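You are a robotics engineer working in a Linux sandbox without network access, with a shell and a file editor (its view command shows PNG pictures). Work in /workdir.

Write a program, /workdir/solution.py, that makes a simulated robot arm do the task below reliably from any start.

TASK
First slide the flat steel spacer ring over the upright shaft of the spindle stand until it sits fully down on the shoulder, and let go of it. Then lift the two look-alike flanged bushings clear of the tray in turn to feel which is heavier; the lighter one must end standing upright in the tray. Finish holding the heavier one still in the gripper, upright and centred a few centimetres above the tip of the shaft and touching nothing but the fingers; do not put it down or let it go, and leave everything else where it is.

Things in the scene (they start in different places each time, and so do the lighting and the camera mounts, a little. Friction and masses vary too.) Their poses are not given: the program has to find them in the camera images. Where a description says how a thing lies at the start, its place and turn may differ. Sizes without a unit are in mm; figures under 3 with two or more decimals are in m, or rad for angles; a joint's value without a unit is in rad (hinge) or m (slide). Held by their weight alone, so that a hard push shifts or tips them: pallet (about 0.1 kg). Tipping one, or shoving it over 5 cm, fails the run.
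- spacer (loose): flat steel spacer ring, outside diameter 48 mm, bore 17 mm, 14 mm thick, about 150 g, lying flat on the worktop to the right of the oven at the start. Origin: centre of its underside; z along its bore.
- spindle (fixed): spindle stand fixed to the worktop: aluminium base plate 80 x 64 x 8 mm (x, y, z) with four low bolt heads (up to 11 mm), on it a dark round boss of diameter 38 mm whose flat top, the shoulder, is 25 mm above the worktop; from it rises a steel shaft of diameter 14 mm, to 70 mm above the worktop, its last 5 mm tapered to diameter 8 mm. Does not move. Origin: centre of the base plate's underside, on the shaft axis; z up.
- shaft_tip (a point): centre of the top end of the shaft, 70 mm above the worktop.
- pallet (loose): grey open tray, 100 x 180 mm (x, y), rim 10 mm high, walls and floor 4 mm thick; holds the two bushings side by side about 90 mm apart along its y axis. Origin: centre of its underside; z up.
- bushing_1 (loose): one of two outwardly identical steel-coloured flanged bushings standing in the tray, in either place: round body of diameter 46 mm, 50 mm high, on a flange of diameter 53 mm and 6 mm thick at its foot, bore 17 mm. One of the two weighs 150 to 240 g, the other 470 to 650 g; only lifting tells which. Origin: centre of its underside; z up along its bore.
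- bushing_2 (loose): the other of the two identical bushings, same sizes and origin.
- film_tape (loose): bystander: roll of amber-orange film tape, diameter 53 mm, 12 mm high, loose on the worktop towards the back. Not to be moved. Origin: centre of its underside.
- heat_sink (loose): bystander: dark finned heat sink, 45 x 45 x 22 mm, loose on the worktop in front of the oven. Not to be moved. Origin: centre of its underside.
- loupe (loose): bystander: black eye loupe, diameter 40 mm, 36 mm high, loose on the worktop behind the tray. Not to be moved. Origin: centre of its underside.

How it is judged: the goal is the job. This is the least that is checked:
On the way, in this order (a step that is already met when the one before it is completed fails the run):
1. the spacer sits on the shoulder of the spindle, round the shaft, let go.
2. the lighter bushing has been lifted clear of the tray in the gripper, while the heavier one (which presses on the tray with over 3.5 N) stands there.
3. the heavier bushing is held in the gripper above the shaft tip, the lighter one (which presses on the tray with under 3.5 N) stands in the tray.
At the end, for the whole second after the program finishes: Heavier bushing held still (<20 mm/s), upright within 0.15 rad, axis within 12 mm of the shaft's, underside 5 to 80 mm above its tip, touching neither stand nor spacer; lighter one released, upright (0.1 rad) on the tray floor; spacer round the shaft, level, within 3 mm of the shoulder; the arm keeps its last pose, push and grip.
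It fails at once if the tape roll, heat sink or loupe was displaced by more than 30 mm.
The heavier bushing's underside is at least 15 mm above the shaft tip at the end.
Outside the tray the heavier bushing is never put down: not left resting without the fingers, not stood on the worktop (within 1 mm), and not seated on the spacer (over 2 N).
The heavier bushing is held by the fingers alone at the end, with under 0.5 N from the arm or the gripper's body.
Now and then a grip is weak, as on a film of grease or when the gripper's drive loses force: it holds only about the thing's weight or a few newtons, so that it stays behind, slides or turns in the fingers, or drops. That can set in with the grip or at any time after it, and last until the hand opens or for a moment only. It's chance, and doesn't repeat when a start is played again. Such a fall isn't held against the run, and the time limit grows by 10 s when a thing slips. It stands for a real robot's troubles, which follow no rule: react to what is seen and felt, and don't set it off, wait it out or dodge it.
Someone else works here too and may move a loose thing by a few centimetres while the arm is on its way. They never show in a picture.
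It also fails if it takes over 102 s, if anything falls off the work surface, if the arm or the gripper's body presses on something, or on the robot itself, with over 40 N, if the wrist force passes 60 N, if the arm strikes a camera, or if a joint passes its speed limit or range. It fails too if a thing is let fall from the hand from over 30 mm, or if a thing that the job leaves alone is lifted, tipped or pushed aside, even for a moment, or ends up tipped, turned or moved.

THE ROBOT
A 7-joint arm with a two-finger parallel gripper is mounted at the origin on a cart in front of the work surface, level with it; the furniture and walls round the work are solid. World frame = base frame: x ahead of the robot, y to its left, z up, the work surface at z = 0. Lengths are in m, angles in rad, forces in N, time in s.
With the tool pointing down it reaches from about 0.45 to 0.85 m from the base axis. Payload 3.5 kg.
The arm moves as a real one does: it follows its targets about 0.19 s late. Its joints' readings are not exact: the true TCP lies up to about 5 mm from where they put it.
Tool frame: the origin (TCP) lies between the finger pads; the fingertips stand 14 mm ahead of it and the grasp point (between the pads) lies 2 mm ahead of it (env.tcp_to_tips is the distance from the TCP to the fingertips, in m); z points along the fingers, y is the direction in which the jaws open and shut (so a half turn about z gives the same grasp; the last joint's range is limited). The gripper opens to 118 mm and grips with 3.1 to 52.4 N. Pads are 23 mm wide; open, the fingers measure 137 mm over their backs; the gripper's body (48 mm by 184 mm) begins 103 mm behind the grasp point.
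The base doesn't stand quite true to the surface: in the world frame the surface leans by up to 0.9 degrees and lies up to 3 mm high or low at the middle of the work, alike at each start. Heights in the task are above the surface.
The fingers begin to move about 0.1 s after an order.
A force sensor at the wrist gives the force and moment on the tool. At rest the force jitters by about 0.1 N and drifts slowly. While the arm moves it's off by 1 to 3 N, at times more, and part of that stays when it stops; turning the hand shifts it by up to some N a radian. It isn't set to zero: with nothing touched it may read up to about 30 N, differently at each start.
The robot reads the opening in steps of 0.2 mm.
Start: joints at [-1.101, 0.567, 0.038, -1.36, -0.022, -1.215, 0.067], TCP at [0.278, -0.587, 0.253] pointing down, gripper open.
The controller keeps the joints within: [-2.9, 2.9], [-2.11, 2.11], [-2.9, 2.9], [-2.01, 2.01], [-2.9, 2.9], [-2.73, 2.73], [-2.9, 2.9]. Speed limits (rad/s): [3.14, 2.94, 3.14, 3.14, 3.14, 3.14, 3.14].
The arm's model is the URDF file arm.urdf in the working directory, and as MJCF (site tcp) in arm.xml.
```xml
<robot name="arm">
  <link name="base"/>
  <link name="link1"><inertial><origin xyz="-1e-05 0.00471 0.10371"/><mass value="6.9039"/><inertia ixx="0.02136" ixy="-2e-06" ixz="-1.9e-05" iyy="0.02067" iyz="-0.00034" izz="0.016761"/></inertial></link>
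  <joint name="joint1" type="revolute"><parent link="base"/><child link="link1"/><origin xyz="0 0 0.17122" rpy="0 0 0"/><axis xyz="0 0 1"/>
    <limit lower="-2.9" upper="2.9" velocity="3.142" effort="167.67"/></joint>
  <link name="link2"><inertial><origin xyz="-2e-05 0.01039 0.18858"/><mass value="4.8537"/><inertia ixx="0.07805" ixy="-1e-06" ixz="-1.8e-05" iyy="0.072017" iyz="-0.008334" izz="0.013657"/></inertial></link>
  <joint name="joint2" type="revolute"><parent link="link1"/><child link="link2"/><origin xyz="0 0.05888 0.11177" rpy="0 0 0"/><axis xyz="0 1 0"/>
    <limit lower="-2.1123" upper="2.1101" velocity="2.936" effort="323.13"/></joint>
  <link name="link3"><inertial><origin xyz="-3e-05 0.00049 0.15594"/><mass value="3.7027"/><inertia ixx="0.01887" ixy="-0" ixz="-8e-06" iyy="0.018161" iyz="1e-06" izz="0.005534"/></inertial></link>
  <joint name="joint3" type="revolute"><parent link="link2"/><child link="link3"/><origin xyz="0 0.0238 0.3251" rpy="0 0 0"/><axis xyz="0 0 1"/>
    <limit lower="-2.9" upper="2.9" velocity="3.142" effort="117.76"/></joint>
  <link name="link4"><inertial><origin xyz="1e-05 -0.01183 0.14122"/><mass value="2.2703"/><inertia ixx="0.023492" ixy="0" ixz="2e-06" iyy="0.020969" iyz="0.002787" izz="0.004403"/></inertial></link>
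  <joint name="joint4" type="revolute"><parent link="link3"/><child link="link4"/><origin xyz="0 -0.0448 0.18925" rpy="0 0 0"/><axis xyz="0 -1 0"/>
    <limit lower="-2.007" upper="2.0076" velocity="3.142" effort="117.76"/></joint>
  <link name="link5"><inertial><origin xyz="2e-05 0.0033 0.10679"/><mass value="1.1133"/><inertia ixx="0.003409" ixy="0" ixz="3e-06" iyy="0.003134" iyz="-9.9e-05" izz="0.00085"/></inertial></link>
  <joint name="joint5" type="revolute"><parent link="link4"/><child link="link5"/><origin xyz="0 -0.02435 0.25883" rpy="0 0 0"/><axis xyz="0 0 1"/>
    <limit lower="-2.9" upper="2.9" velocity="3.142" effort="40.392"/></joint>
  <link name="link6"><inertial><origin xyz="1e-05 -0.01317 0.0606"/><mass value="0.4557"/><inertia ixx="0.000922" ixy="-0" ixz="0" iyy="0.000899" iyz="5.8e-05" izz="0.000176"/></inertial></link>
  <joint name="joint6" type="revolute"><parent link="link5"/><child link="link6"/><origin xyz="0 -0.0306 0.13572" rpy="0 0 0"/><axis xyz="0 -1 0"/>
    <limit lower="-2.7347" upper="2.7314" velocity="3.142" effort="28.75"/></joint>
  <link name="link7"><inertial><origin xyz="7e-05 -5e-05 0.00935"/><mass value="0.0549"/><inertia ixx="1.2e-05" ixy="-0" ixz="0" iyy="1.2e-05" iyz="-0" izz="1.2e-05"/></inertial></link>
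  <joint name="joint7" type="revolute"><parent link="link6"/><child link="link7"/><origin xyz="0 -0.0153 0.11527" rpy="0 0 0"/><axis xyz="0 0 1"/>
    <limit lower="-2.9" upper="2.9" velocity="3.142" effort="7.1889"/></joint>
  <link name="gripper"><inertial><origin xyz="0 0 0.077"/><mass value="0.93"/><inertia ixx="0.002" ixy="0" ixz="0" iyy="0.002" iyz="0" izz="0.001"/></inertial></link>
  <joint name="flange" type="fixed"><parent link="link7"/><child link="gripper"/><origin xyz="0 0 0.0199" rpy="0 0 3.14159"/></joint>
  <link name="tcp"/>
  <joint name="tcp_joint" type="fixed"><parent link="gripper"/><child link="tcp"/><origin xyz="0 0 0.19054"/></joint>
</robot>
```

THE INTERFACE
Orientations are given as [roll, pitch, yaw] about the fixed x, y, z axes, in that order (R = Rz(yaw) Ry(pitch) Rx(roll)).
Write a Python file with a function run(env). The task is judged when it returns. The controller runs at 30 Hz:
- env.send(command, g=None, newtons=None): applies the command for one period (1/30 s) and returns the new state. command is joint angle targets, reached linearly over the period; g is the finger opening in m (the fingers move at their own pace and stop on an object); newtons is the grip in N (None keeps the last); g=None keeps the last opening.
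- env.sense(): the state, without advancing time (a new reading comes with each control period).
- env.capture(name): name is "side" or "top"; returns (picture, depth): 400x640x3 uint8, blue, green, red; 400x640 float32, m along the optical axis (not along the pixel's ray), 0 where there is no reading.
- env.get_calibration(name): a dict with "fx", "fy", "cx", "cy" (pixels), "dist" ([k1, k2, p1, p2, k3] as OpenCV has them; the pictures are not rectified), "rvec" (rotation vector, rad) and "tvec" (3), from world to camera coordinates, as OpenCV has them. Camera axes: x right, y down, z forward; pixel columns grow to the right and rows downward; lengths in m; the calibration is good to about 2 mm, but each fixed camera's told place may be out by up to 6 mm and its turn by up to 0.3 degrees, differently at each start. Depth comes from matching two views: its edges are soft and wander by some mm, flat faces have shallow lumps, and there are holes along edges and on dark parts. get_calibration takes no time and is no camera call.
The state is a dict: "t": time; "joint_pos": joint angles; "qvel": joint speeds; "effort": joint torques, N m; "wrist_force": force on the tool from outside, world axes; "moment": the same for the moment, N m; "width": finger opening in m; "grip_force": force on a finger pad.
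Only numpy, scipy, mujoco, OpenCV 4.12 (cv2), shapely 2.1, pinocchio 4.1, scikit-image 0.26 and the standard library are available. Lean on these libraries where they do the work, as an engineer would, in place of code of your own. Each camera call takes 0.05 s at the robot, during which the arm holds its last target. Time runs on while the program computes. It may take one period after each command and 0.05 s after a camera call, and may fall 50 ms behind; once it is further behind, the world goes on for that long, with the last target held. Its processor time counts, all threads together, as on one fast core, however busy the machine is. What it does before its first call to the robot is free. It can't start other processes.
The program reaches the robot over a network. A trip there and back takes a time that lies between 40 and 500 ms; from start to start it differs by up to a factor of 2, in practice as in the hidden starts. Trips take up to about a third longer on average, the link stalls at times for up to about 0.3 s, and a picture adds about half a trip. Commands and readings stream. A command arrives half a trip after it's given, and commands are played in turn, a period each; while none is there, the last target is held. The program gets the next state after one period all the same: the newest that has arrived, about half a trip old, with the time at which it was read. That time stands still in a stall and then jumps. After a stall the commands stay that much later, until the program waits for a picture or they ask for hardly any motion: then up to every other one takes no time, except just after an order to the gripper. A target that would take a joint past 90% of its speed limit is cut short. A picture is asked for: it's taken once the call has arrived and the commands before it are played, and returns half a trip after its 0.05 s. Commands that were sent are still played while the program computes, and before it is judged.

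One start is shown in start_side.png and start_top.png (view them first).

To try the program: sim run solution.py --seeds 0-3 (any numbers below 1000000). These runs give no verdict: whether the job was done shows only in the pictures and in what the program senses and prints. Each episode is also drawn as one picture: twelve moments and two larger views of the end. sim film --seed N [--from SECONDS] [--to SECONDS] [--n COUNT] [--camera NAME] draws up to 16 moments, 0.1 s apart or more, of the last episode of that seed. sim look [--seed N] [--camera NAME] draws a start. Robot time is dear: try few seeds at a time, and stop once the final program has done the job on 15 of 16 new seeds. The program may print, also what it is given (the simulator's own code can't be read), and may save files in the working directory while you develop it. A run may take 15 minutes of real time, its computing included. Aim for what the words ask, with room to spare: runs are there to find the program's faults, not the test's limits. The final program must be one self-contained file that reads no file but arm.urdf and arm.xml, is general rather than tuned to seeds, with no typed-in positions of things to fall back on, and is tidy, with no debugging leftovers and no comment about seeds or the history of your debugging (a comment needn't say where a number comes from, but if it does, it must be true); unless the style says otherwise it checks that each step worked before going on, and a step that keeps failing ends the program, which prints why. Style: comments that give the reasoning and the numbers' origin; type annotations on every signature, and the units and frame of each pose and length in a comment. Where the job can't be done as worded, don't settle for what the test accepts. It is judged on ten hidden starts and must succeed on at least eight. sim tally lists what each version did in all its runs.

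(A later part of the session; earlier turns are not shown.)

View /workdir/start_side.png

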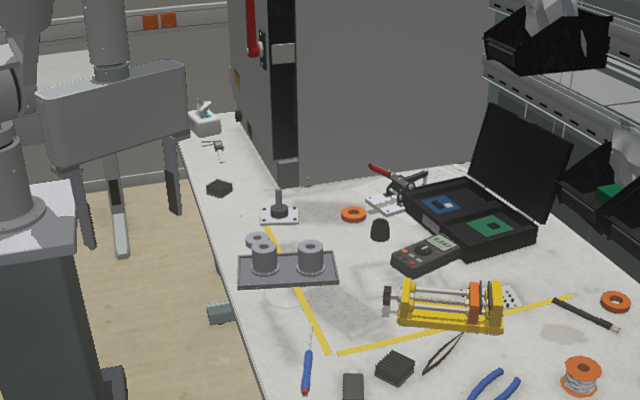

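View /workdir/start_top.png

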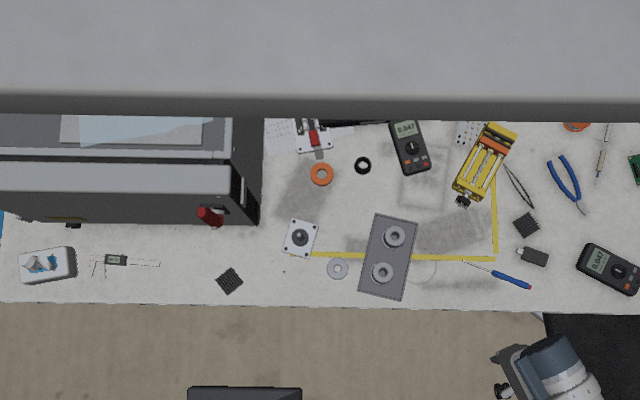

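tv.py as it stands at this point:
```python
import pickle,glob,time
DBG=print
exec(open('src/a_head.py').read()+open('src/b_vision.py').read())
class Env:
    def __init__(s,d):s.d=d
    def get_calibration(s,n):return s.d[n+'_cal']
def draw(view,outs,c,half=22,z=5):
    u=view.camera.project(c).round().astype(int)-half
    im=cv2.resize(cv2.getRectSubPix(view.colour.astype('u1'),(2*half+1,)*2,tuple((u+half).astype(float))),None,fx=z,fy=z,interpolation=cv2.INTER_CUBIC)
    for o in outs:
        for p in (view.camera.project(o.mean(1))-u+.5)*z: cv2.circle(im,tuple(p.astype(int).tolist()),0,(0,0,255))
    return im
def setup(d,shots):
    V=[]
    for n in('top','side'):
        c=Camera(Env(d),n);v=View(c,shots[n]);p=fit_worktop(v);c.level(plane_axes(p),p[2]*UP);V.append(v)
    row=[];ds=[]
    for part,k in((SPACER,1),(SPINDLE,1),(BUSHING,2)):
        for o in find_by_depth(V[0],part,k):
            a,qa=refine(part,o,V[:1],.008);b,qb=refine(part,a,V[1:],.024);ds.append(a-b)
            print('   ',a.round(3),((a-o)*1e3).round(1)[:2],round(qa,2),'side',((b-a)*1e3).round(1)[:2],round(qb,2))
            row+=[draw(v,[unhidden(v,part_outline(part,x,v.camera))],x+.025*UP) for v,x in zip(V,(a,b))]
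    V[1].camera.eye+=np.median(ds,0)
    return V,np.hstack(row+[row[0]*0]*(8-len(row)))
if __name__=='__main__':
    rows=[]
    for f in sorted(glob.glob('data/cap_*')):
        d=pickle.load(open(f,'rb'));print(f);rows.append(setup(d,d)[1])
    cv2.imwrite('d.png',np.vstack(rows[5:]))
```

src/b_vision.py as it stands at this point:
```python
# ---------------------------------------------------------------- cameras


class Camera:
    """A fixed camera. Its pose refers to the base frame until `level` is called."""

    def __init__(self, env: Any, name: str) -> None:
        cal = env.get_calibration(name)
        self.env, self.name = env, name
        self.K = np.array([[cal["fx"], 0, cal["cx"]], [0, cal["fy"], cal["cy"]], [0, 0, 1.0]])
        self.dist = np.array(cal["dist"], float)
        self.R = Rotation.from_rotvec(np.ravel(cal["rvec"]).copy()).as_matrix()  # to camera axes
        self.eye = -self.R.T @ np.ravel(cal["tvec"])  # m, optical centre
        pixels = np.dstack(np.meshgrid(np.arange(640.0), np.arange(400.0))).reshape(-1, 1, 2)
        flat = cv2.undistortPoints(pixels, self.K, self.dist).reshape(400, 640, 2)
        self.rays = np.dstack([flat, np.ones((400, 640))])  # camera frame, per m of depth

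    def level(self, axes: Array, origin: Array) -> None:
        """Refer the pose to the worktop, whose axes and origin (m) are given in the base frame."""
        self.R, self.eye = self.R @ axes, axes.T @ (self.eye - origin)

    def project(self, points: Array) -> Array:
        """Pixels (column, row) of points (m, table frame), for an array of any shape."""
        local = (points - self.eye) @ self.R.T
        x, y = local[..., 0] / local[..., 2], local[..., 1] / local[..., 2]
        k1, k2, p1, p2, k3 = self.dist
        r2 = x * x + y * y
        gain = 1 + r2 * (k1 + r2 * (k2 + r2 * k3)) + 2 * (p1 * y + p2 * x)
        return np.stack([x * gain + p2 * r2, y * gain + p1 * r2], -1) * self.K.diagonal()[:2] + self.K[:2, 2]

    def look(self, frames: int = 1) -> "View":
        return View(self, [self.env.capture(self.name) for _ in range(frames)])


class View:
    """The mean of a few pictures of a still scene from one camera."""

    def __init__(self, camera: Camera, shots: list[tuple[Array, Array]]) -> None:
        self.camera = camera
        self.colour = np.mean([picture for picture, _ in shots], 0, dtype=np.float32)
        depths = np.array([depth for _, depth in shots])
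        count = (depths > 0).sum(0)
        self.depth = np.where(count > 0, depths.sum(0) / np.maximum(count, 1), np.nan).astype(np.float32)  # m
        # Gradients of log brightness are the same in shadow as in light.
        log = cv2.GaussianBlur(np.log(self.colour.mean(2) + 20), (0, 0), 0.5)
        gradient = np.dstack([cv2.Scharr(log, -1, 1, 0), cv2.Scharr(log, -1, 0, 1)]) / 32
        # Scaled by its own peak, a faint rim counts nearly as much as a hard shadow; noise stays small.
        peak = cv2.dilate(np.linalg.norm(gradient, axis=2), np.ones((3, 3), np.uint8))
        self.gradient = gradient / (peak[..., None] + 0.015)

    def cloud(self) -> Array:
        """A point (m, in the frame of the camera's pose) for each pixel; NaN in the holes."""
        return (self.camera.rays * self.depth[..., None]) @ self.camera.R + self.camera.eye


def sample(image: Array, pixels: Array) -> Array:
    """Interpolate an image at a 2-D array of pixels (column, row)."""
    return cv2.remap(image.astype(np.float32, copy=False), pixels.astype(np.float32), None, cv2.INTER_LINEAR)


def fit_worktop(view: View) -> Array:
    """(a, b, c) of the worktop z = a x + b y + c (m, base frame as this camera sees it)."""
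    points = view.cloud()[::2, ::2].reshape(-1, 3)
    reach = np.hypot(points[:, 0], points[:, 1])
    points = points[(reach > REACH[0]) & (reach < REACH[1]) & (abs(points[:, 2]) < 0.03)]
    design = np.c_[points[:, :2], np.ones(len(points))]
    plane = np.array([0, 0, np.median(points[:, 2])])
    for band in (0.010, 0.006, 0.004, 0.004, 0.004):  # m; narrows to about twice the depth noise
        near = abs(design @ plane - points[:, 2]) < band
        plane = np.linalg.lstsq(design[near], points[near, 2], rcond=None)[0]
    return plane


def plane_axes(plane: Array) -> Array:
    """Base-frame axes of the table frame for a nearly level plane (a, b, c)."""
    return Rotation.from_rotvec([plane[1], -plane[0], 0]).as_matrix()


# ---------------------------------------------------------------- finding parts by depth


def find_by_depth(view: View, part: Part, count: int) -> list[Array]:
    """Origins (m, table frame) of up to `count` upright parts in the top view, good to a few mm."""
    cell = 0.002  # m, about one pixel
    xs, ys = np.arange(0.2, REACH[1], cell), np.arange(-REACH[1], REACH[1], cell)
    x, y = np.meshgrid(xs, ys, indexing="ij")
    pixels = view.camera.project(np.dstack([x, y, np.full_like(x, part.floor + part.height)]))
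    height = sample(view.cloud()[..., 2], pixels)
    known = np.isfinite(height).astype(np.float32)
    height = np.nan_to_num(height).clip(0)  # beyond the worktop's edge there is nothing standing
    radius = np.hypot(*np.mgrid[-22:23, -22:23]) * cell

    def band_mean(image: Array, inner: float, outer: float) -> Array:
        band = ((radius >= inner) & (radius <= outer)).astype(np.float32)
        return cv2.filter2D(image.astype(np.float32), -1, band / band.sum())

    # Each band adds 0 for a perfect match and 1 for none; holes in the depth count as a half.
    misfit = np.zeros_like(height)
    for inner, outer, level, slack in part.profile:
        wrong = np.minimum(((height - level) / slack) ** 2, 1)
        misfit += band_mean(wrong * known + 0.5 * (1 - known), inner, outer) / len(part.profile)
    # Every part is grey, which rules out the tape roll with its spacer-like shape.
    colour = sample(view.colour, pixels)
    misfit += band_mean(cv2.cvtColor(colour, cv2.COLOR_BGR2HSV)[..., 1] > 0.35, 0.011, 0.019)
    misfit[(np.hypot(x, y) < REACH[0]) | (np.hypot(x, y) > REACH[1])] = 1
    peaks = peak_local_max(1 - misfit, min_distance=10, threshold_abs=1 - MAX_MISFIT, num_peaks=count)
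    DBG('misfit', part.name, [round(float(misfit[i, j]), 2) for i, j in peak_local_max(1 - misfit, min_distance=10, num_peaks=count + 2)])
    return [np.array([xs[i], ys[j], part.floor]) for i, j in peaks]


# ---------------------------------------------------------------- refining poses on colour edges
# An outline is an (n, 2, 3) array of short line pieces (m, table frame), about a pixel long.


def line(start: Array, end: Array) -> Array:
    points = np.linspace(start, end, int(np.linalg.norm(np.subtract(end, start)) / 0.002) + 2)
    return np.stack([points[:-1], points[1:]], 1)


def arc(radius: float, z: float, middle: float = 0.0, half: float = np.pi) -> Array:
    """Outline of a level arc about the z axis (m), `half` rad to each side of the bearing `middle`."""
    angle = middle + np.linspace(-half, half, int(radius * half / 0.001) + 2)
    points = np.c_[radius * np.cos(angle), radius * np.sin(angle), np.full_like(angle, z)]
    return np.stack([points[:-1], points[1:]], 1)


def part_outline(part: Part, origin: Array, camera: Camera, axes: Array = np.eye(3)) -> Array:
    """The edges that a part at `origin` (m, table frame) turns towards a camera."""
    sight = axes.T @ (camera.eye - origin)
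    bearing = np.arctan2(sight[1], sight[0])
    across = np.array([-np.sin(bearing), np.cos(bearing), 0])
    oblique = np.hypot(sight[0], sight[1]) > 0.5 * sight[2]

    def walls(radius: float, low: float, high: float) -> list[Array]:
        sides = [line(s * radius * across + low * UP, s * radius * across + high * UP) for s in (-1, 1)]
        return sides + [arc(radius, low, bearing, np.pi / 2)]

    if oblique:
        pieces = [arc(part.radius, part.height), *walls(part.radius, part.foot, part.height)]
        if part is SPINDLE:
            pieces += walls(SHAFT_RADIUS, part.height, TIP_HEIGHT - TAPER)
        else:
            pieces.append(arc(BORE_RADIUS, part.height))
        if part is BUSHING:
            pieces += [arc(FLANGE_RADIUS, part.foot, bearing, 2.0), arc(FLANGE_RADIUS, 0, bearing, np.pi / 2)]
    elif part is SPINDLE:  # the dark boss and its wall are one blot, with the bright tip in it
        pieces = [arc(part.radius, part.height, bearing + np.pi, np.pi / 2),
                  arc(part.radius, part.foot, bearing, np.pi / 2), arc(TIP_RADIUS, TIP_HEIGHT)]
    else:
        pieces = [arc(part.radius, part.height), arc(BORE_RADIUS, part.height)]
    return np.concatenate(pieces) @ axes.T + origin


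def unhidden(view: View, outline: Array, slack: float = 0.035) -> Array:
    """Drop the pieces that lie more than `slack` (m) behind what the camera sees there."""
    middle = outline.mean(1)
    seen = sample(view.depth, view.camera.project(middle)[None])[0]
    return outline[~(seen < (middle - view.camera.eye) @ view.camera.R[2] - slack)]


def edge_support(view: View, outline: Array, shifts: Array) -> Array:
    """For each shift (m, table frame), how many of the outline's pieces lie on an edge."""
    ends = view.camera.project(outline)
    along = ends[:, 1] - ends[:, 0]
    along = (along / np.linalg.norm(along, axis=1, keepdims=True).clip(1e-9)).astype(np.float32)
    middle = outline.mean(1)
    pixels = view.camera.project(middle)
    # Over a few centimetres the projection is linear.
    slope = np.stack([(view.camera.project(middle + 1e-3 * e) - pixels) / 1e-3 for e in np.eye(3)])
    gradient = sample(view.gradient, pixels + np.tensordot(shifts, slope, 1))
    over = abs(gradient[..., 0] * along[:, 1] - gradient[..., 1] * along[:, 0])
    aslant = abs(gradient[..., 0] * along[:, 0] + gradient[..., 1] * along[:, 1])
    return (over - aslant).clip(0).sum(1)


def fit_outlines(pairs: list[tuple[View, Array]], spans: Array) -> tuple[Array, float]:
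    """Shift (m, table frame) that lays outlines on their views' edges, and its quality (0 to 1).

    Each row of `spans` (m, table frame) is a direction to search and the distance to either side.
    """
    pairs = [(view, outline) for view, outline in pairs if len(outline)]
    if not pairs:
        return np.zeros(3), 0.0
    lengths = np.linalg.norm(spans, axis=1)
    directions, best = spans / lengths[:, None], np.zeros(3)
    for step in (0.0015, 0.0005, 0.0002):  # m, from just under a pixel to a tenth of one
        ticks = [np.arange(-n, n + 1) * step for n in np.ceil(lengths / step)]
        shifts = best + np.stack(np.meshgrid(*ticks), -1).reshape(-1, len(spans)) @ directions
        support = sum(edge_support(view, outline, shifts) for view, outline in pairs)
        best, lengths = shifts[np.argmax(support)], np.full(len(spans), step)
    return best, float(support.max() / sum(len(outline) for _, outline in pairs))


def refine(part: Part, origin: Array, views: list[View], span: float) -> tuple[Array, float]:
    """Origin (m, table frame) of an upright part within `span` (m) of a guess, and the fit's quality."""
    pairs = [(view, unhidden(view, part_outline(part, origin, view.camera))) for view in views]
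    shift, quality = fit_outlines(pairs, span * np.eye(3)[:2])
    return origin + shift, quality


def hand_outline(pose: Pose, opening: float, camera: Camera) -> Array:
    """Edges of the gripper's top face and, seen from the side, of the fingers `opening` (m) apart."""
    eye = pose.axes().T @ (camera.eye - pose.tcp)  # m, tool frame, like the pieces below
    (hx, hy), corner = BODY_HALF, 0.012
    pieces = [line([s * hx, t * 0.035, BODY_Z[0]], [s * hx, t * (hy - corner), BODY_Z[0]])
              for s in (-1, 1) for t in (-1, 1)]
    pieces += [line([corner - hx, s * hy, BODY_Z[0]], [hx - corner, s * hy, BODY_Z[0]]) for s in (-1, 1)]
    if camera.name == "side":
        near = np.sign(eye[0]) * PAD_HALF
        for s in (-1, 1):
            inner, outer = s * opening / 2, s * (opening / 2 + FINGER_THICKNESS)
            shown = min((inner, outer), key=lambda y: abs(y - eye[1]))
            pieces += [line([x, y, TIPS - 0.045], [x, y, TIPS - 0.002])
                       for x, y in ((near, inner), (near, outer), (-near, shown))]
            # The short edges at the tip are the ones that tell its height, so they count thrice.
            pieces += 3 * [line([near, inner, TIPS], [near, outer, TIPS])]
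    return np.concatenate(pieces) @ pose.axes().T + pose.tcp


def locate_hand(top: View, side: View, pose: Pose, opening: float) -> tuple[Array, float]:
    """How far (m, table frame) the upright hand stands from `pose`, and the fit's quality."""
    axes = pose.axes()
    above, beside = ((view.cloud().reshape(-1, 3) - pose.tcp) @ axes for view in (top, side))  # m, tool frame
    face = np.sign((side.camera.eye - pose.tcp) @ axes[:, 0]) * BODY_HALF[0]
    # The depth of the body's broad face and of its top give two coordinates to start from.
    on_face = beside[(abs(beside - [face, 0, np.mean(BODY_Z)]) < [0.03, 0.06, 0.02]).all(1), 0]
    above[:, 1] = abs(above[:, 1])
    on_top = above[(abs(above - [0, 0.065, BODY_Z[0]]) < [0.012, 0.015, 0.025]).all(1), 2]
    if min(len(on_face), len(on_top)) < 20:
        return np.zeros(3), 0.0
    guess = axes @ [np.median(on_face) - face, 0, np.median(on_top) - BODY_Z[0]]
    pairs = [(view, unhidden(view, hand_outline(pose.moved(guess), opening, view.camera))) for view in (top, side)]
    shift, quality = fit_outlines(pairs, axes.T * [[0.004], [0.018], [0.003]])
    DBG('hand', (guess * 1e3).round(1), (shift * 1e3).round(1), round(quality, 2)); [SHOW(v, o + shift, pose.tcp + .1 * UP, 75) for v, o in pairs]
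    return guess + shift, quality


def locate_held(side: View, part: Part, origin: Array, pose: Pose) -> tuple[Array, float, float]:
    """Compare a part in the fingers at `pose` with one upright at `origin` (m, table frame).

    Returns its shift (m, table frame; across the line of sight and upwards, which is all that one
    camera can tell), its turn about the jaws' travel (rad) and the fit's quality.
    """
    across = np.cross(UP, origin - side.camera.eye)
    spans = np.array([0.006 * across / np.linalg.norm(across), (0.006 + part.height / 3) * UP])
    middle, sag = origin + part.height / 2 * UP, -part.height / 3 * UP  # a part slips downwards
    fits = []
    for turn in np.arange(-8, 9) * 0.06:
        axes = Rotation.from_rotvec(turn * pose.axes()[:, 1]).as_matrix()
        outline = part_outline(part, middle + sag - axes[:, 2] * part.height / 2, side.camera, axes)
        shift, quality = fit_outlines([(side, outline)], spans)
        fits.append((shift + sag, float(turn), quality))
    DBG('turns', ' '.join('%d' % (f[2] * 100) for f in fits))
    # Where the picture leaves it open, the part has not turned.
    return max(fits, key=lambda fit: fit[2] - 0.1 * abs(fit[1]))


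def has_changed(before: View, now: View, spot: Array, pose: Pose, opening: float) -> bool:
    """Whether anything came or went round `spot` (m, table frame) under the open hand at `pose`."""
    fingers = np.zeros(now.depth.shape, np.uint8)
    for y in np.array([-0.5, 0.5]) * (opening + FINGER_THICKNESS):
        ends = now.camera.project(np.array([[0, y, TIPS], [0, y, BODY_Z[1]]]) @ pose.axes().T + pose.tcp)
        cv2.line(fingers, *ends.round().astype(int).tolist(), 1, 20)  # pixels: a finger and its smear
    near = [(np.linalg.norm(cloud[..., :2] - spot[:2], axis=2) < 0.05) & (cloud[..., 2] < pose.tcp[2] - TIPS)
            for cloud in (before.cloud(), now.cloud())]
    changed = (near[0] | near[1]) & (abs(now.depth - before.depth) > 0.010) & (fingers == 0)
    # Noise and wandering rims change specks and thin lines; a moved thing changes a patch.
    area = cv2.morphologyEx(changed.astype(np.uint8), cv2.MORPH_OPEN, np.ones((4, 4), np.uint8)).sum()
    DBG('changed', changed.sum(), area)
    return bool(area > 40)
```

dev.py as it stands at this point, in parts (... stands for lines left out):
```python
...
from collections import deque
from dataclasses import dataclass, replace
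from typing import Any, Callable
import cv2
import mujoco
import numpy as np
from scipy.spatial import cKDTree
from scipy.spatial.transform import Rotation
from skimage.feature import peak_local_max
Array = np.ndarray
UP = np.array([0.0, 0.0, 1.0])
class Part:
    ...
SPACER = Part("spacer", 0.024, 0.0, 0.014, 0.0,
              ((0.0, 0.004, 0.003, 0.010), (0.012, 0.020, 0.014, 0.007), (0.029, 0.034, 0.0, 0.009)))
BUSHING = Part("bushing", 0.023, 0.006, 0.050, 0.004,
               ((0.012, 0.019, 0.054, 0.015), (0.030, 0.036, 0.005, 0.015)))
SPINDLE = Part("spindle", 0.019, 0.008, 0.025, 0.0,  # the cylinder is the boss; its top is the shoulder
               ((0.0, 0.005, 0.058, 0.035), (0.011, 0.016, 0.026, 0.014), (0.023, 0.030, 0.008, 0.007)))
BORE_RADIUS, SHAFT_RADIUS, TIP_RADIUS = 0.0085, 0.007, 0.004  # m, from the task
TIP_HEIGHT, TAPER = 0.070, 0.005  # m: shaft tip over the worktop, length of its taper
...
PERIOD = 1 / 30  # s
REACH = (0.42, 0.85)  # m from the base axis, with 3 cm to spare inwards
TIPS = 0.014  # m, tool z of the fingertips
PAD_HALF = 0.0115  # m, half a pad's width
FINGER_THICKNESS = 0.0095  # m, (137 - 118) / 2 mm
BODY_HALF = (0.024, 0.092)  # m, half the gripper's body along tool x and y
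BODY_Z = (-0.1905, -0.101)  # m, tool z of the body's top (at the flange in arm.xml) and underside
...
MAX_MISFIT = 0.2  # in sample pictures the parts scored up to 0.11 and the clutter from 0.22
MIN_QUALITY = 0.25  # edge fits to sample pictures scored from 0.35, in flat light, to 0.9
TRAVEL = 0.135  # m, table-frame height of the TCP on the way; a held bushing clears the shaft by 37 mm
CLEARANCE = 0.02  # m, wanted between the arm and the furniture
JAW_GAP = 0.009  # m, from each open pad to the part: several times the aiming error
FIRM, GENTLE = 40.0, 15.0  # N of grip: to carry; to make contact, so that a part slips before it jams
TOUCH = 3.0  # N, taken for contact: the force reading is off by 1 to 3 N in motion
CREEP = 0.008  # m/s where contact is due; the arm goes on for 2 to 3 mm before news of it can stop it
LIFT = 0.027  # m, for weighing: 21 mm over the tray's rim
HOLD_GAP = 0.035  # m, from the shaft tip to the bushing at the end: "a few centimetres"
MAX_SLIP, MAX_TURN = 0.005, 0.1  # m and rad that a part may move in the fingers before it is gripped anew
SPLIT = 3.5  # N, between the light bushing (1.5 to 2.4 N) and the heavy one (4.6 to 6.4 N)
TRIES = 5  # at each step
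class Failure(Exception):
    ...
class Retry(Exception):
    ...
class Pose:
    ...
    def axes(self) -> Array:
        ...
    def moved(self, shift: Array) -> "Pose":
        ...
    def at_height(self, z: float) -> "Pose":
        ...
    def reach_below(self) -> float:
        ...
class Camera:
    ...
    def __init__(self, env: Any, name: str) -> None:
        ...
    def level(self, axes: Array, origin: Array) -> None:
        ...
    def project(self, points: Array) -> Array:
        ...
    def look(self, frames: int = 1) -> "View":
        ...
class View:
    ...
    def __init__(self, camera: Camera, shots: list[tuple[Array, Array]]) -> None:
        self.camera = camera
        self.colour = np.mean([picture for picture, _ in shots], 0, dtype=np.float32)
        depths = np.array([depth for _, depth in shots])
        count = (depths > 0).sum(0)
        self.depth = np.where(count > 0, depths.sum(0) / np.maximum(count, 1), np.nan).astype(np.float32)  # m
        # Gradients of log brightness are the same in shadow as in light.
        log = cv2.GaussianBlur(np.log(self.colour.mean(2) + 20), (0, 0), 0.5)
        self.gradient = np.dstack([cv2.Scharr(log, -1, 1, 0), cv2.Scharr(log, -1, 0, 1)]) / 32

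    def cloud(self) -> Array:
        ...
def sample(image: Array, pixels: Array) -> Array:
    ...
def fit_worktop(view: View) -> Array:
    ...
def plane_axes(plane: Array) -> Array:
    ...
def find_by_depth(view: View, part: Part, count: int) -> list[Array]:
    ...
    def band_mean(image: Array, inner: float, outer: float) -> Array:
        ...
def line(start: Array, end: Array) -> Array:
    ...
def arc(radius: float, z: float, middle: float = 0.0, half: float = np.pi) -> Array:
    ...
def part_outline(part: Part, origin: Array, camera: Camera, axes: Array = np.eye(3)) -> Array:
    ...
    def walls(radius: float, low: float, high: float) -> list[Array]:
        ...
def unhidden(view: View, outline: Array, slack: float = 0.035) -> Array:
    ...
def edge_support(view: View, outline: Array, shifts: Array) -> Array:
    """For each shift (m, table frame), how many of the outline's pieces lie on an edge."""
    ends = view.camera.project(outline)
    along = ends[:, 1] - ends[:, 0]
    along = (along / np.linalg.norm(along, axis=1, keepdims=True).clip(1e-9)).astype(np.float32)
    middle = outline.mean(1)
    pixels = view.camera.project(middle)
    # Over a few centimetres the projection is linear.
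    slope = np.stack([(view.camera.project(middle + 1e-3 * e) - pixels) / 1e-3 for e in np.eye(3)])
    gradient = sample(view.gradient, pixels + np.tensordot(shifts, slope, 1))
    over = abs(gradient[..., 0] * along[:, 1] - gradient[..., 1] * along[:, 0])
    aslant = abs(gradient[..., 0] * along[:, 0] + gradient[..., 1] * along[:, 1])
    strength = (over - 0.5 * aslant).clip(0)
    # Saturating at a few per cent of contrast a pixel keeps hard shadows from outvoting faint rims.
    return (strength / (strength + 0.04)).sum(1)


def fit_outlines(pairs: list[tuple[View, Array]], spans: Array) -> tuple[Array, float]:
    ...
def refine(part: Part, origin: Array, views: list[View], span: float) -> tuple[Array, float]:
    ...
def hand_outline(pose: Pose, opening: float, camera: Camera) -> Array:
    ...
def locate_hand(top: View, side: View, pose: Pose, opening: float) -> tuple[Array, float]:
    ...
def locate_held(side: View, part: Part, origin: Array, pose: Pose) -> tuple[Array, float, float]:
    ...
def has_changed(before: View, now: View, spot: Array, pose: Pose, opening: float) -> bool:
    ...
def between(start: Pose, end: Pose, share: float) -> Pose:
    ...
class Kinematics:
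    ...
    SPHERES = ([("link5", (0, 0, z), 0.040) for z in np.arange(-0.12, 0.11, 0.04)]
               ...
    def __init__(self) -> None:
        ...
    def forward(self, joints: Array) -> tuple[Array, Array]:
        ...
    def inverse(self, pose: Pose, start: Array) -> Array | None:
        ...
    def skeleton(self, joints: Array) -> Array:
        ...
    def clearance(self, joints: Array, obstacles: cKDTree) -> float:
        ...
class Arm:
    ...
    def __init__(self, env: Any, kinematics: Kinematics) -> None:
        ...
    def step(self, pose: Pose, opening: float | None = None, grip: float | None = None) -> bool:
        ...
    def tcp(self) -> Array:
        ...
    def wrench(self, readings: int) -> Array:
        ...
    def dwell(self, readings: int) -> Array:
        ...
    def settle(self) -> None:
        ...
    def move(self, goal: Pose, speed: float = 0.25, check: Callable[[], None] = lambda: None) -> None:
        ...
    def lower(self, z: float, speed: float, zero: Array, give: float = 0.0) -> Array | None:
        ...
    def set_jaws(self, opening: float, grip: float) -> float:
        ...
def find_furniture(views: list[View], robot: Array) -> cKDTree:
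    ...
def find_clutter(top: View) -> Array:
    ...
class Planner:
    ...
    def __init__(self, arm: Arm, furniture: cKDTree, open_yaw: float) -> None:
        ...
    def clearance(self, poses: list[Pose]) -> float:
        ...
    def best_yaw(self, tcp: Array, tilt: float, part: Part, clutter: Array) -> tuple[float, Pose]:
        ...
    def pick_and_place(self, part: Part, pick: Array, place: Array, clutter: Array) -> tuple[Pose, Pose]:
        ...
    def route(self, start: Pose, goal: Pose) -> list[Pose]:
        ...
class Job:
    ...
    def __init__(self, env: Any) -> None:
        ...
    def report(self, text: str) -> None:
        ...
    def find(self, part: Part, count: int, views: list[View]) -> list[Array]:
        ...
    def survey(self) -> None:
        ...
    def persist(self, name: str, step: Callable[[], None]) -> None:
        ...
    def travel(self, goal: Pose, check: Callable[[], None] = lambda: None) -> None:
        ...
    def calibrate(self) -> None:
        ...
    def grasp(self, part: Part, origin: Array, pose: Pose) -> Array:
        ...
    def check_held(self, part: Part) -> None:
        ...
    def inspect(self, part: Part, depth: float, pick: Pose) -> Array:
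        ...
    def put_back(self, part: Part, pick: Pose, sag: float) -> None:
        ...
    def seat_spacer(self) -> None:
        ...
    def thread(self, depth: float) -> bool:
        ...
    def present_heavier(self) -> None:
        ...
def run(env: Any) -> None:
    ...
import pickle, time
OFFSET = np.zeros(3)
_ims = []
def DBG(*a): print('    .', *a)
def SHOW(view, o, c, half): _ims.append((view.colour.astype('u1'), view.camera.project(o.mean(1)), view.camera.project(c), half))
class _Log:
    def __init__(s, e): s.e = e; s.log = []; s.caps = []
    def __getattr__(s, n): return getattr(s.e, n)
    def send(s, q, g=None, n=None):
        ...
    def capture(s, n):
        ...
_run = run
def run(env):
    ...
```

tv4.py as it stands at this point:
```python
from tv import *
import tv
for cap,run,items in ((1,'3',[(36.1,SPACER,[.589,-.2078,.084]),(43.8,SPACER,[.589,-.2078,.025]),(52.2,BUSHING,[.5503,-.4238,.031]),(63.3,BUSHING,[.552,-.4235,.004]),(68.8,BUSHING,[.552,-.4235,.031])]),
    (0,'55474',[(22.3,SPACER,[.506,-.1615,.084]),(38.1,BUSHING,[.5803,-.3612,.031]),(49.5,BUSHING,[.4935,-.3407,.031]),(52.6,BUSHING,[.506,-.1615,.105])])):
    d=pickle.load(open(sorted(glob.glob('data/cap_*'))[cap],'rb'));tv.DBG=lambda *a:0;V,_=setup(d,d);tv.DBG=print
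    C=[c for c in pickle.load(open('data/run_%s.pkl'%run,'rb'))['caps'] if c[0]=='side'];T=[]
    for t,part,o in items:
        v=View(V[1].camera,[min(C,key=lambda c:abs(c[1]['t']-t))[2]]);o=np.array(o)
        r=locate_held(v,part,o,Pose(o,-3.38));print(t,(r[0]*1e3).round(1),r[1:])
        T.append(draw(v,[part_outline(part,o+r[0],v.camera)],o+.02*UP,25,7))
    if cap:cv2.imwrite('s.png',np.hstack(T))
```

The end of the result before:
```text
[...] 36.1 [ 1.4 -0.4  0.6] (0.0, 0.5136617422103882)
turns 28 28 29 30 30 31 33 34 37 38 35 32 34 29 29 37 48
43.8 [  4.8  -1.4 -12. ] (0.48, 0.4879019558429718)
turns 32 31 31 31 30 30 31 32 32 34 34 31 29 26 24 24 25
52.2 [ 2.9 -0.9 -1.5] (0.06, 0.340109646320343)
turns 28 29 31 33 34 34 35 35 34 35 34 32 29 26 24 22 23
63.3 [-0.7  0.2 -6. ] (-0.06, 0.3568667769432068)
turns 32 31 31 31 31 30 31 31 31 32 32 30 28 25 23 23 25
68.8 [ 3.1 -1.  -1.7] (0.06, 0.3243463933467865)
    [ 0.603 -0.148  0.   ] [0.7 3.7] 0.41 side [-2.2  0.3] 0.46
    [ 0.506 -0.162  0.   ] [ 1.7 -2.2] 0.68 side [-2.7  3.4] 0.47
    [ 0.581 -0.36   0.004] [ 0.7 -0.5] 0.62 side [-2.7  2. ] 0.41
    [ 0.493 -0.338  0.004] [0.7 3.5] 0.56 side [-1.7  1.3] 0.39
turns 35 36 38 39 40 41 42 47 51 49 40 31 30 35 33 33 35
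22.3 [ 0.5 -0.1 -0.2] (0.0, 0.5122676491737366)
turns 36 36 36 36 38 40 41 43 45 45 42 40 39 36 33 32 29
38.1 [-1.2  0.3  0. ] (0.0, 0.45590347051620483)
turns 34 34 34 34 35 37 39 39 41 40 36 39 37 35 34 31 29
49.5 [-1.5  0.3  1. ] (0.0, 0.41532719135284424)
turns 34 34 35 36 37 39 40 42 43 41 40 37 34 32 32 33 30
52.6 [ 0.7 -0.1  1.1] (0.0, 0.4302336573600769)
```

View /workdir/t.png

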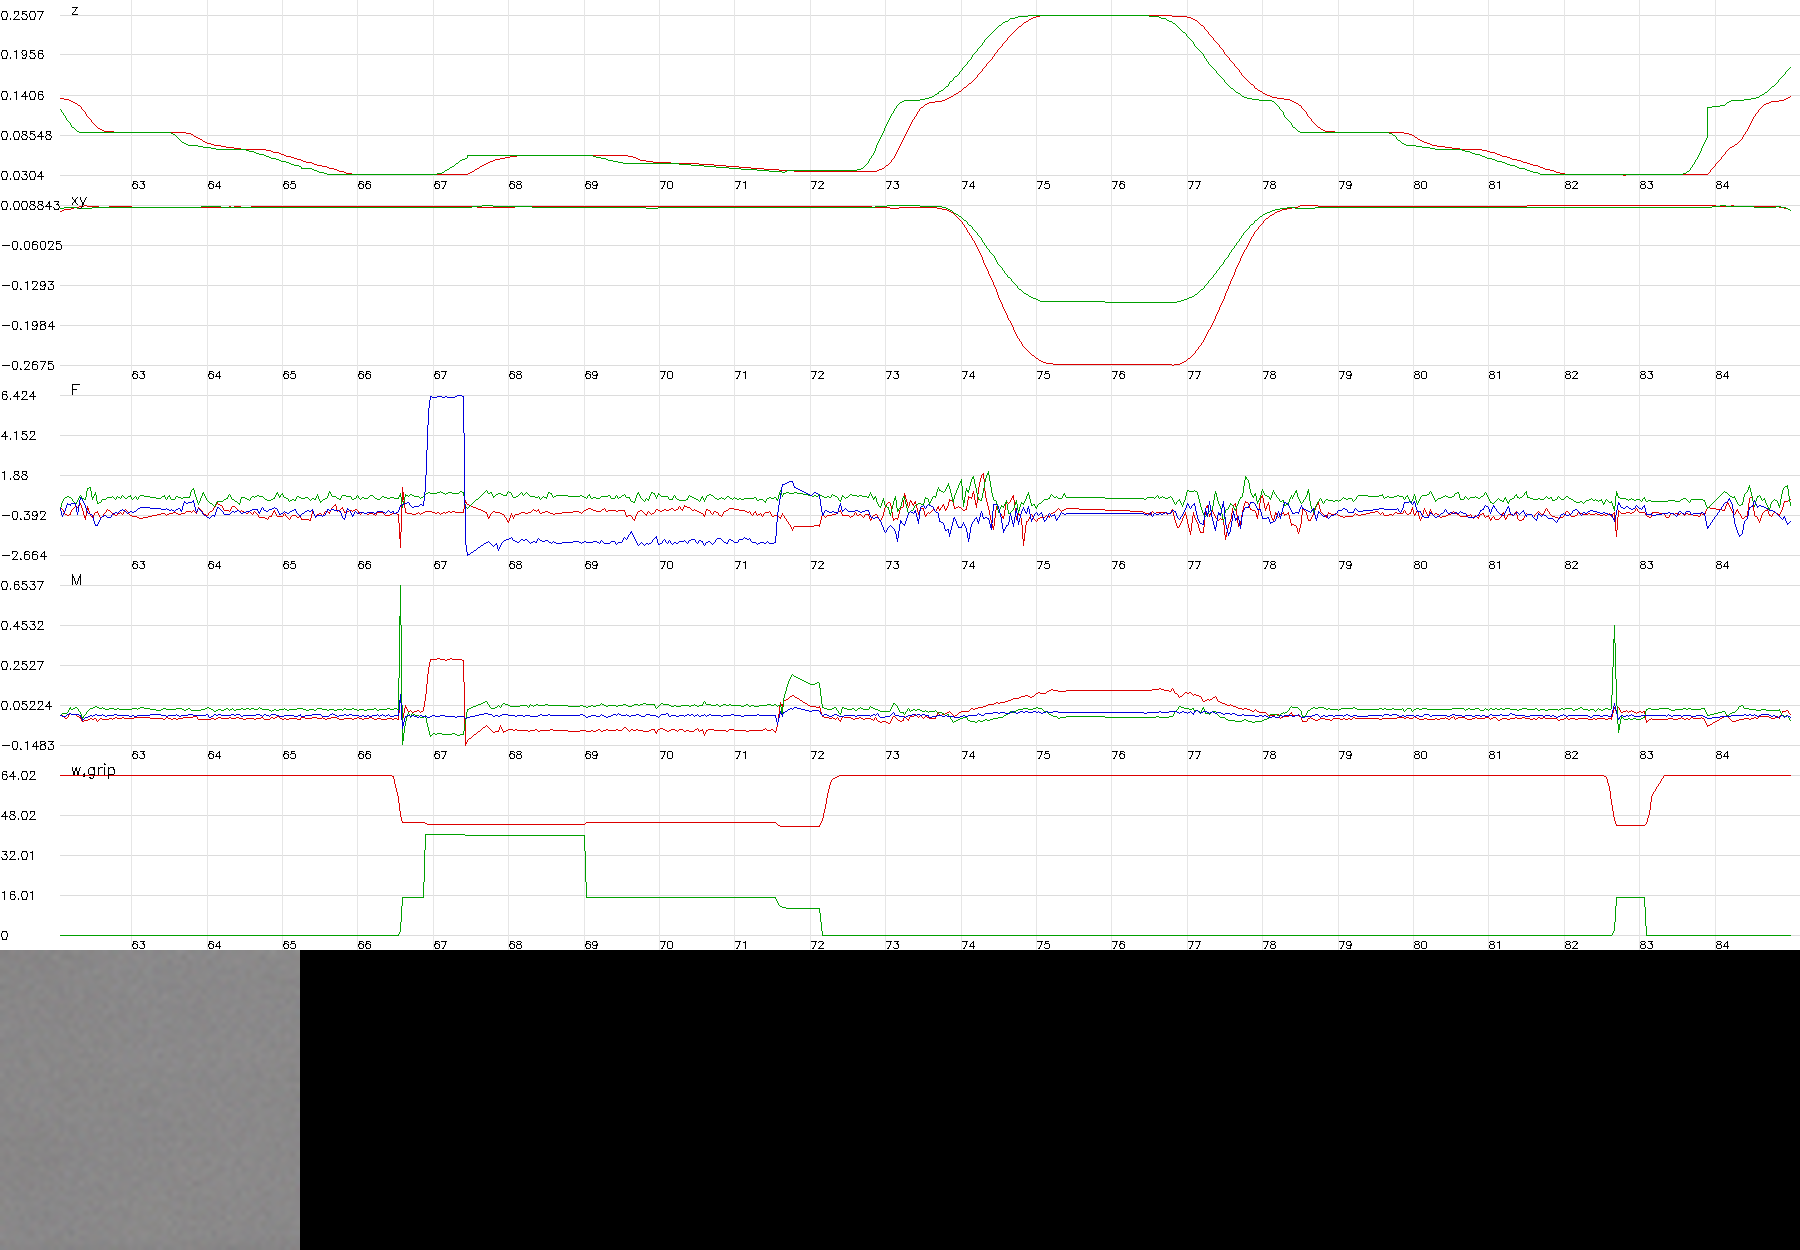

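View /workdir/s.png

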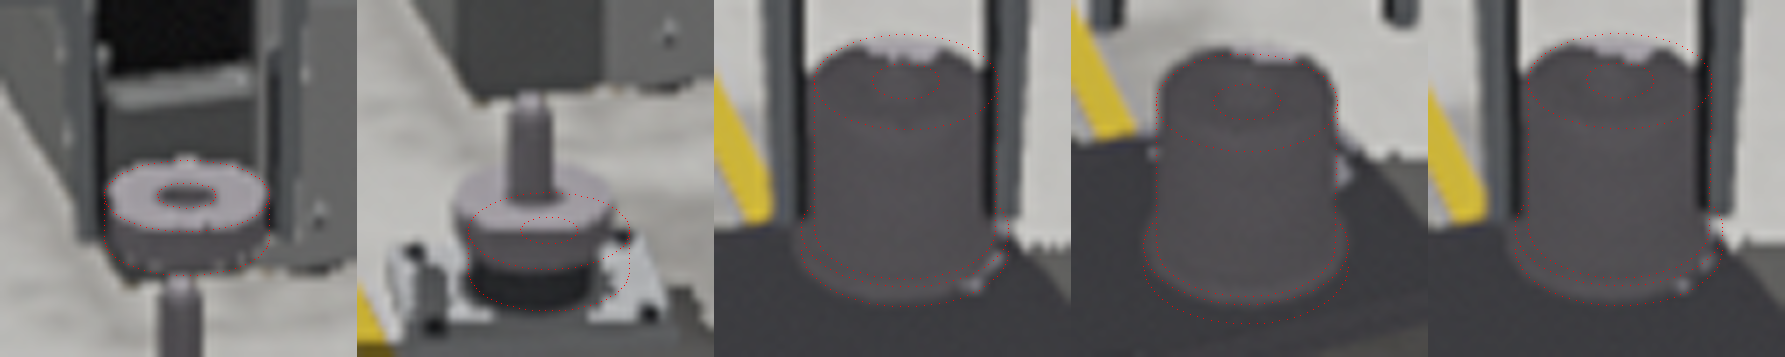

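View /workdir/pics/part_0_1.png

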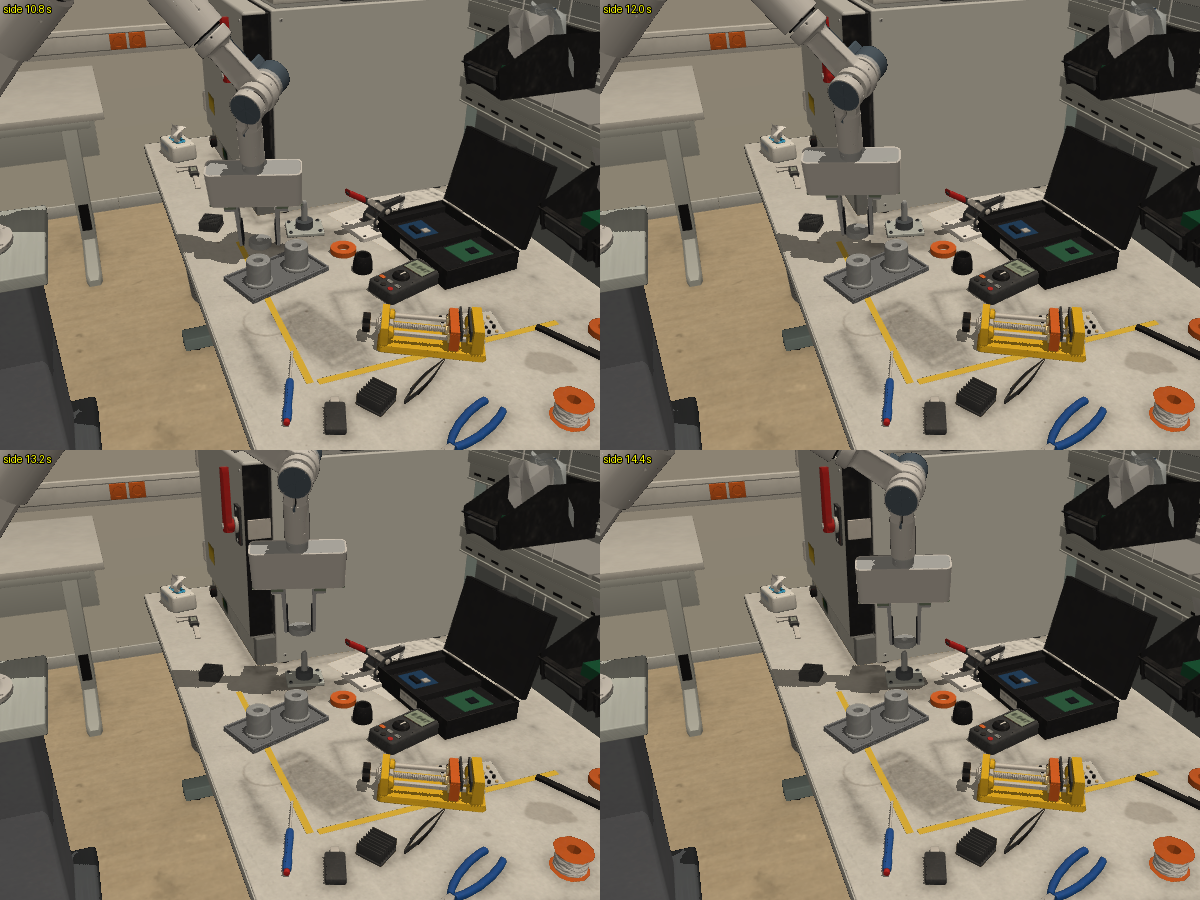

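```bash
cd /workdir; python - <<'E'
s=open('src/b_vision.py').read()
a=s.index("        gradient = np.dstack([cv2.Scharr");b=s.index("\n    def cloud")
s=s[:a]+"        self.gradient = np.dstack([cv2.Scharr(log, -1, 1, 0), cv2.Scharr(log, -1, 0, 1)]) / 32\n"+s[b:]
s=s.replace("    return (over - aslant).clip(0).sum(1)\n",'''    strength = (over - 0.5 * aslant).clip(0)
    # Saturating at a few per cent of contrast a pixel keeps hard shadows from outvoting faint rims.
    return (strength / (strength + 0.04)).sum(1)
''')
open('src/b_vision.py','w').write(s)
E
cat src/[a-d]*.py > ex2.py; cat >> ex2.py <<'E'
DBG=SHOW=lambda *a:0
def run(env):
    j=Job(env);j.calibrate();a=j.arm;p=a.pose;out=[]
    for d in([0,1,0],[0,-1,0],[0,1,0],[1,0,0],[-1,0,0],[0,0,1],[0,0,-.7]):
        a.move(p.moved(np.array(d)*.015));a.move(p);a.settle();a.dwell(4)
        V=[j.top.look(),j.side.look()];a.dwell(1)
        C=[cv2.getRectSubPix(v.colour.mean(2),sz,tuple(v.camera.project(p.tcp+p.axes()@o).round())) for v,o,sz in((V[0],[0,0,-.35],(36,36)),(V[1],[0,.037,-.01],(20,40)),(V[1],[0,-.037,-.01],(20,40)))]
        out.append(C);r=[]
        for c0,c in zip(out[0],C):
            r.append(cv2.findTransformECC(c0,c,np.eye(2,3,dtype='f4'),cv2.MOTION_TRANSLATION,(3,50,1e-5),None,3)[1][:,2].round(2))
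        P=replace(p,tcp=a.tcp());e,q=locate_hand(*V,P,a.state['width'])
        o=hand_outline(P.moved(e),a.state['width'],j.side);o=o[o[:,0,2]<.2]
        print(d,((a.tcp()-p.tcp)*1e3).round(1),*r,(e*1e3).round(1),(fit_outlines([(V[1],o)],.003*p.axes().T[1:2])[0]*1e3).round(1))
E
sim run ex2.py --seeds 0
cat > tv4.py <<'E'
from tv import *
import tv
T=[]
for cap,run,items in ((1,'3',[(36.1,SPACER,[.589,-.2078,.084]),(43.8,SPACER,[.589,-.2078,.025]),(52.2,BUSHING,[.5503,-.4238,.031]),(63.3,BUSHING,[.552,-.4235,.004]),(68.8,BUSHING,[.552,-.4235,.031])]),
    (0,'55474',[(22.3,SPACER,[.506,-.1615,.084]),(22.3,SPACER,[.506,-.1615,.025]),(38.1,BUSHING,[.5803,-.3612,.031]),(49.5,BUSHING,[.4935,-.3407,.031]),(52.6,BUSHING,[.506,-.1615,.105])])):
    d=pickle.load(open(sorted(glob.glob('data/cap_*'))[cap],'rb'));tv.DBG=lambda *a:0;V,_=setup(d,d);tv.DBG=print
    C=[c for c in pickle.load(open('data/run_%s.pkl'%run,'rb'))['caps'] if c[0]=='side']
    for t,part,o in items:
        v=View(V[1].camera,[min(C,key=lambda c:abs(c[1]['t']-t))[2]]);o=np.array(o)
        a=o-v.camera.eye;a[2]=0;a/=np.linalg.norm(a)
        P=(v.cloud().reshape(-1,3)-o)@np.c_[a,np.cross(UP,a),UP];P=P[(abs(P-[0,0,.02])<[.05,.012,.05]).all(1)]
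        im=np.zeros((360,360,3),'u1');f=lambda x,z:(int(180+x*3500),int(180-(z-.02)*3500))
        cv2.rectangle(im,f(-part.radius,0),f(part.radius,part.height),(0,0,255))
        for p in P:cv2.circle(im,f(p[0],p[2]),1,(255,255,255))
        T.append(im)
cv2.imwrite('s.png',np.vstack([np.hstack(T[:5]),np.hstack(T[5:])]))
E
python tv4.py >/dev/null
```

View /workdir/s.png

```text
seed 0: ran (17.6 s, 0.47 s of it while the program computed)
  peaks (forces smoothed over 0.04 s; joint_speed as a share of its limit): {'wrist_N': 0.93, 'joint_speed': 0.45}
  printed:
      4.1 s  the cameras see the hand [ 3.7 -0.9  2.1] mm from its readings
    [0, 1, 0] [-0. -0. -0.] [ 0. -0.] [0. 0.] [-0. -0.] [-0.  -0.1 -0.1] [ 0.2 -0.   0. ]
    [0, -1, 0] [-0. -0.  0.] [ 0.18 -0.06] [0.01 0.01] [0.02 0.03] [-0.  -0.2 -0.4] [ 0.2 -0.   0. ]
    [0, 1, 0] [-0. -0.  0.] [-0.03  0.  ] [0.   0.01] [-0.01  0.  ] [ 0.2 -0.1 -0.2] [0. 0. 0.]
    [1, 0, 0] [-0.  -0.1  0. ] [ 0.09 -0.09] [0.01 0.02] [0.02 0.03] [ 0.   0.1 -0.5] [ 0.2 -0.   0. ]
    [-1, 0, 0] [-0. -0.  0.] [0.04 0.06] [0. 0.] [-0.  0.] [ 0.2 -0.1 -0.3] [0. 0. 0.]
    [0, 0, 1] [ 0. -0.  0.] [ 0.08 -0.04] [ 0.02 -0.  ] [ 0.01 -0.02] [ 0.3 -0.2 -0.5] [0. 0. 0.]
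    [0, 0, -0.7] [-0. -0. -0.] [ 0.05 -0.01] [-0.01 -0.01] [-0.02  0.03] [ 0.2 -0.1 -0.4] [0. 0. 0.]
seed 0 drawn, picture: /workdir/pics/film_20_0.png
1 run
```

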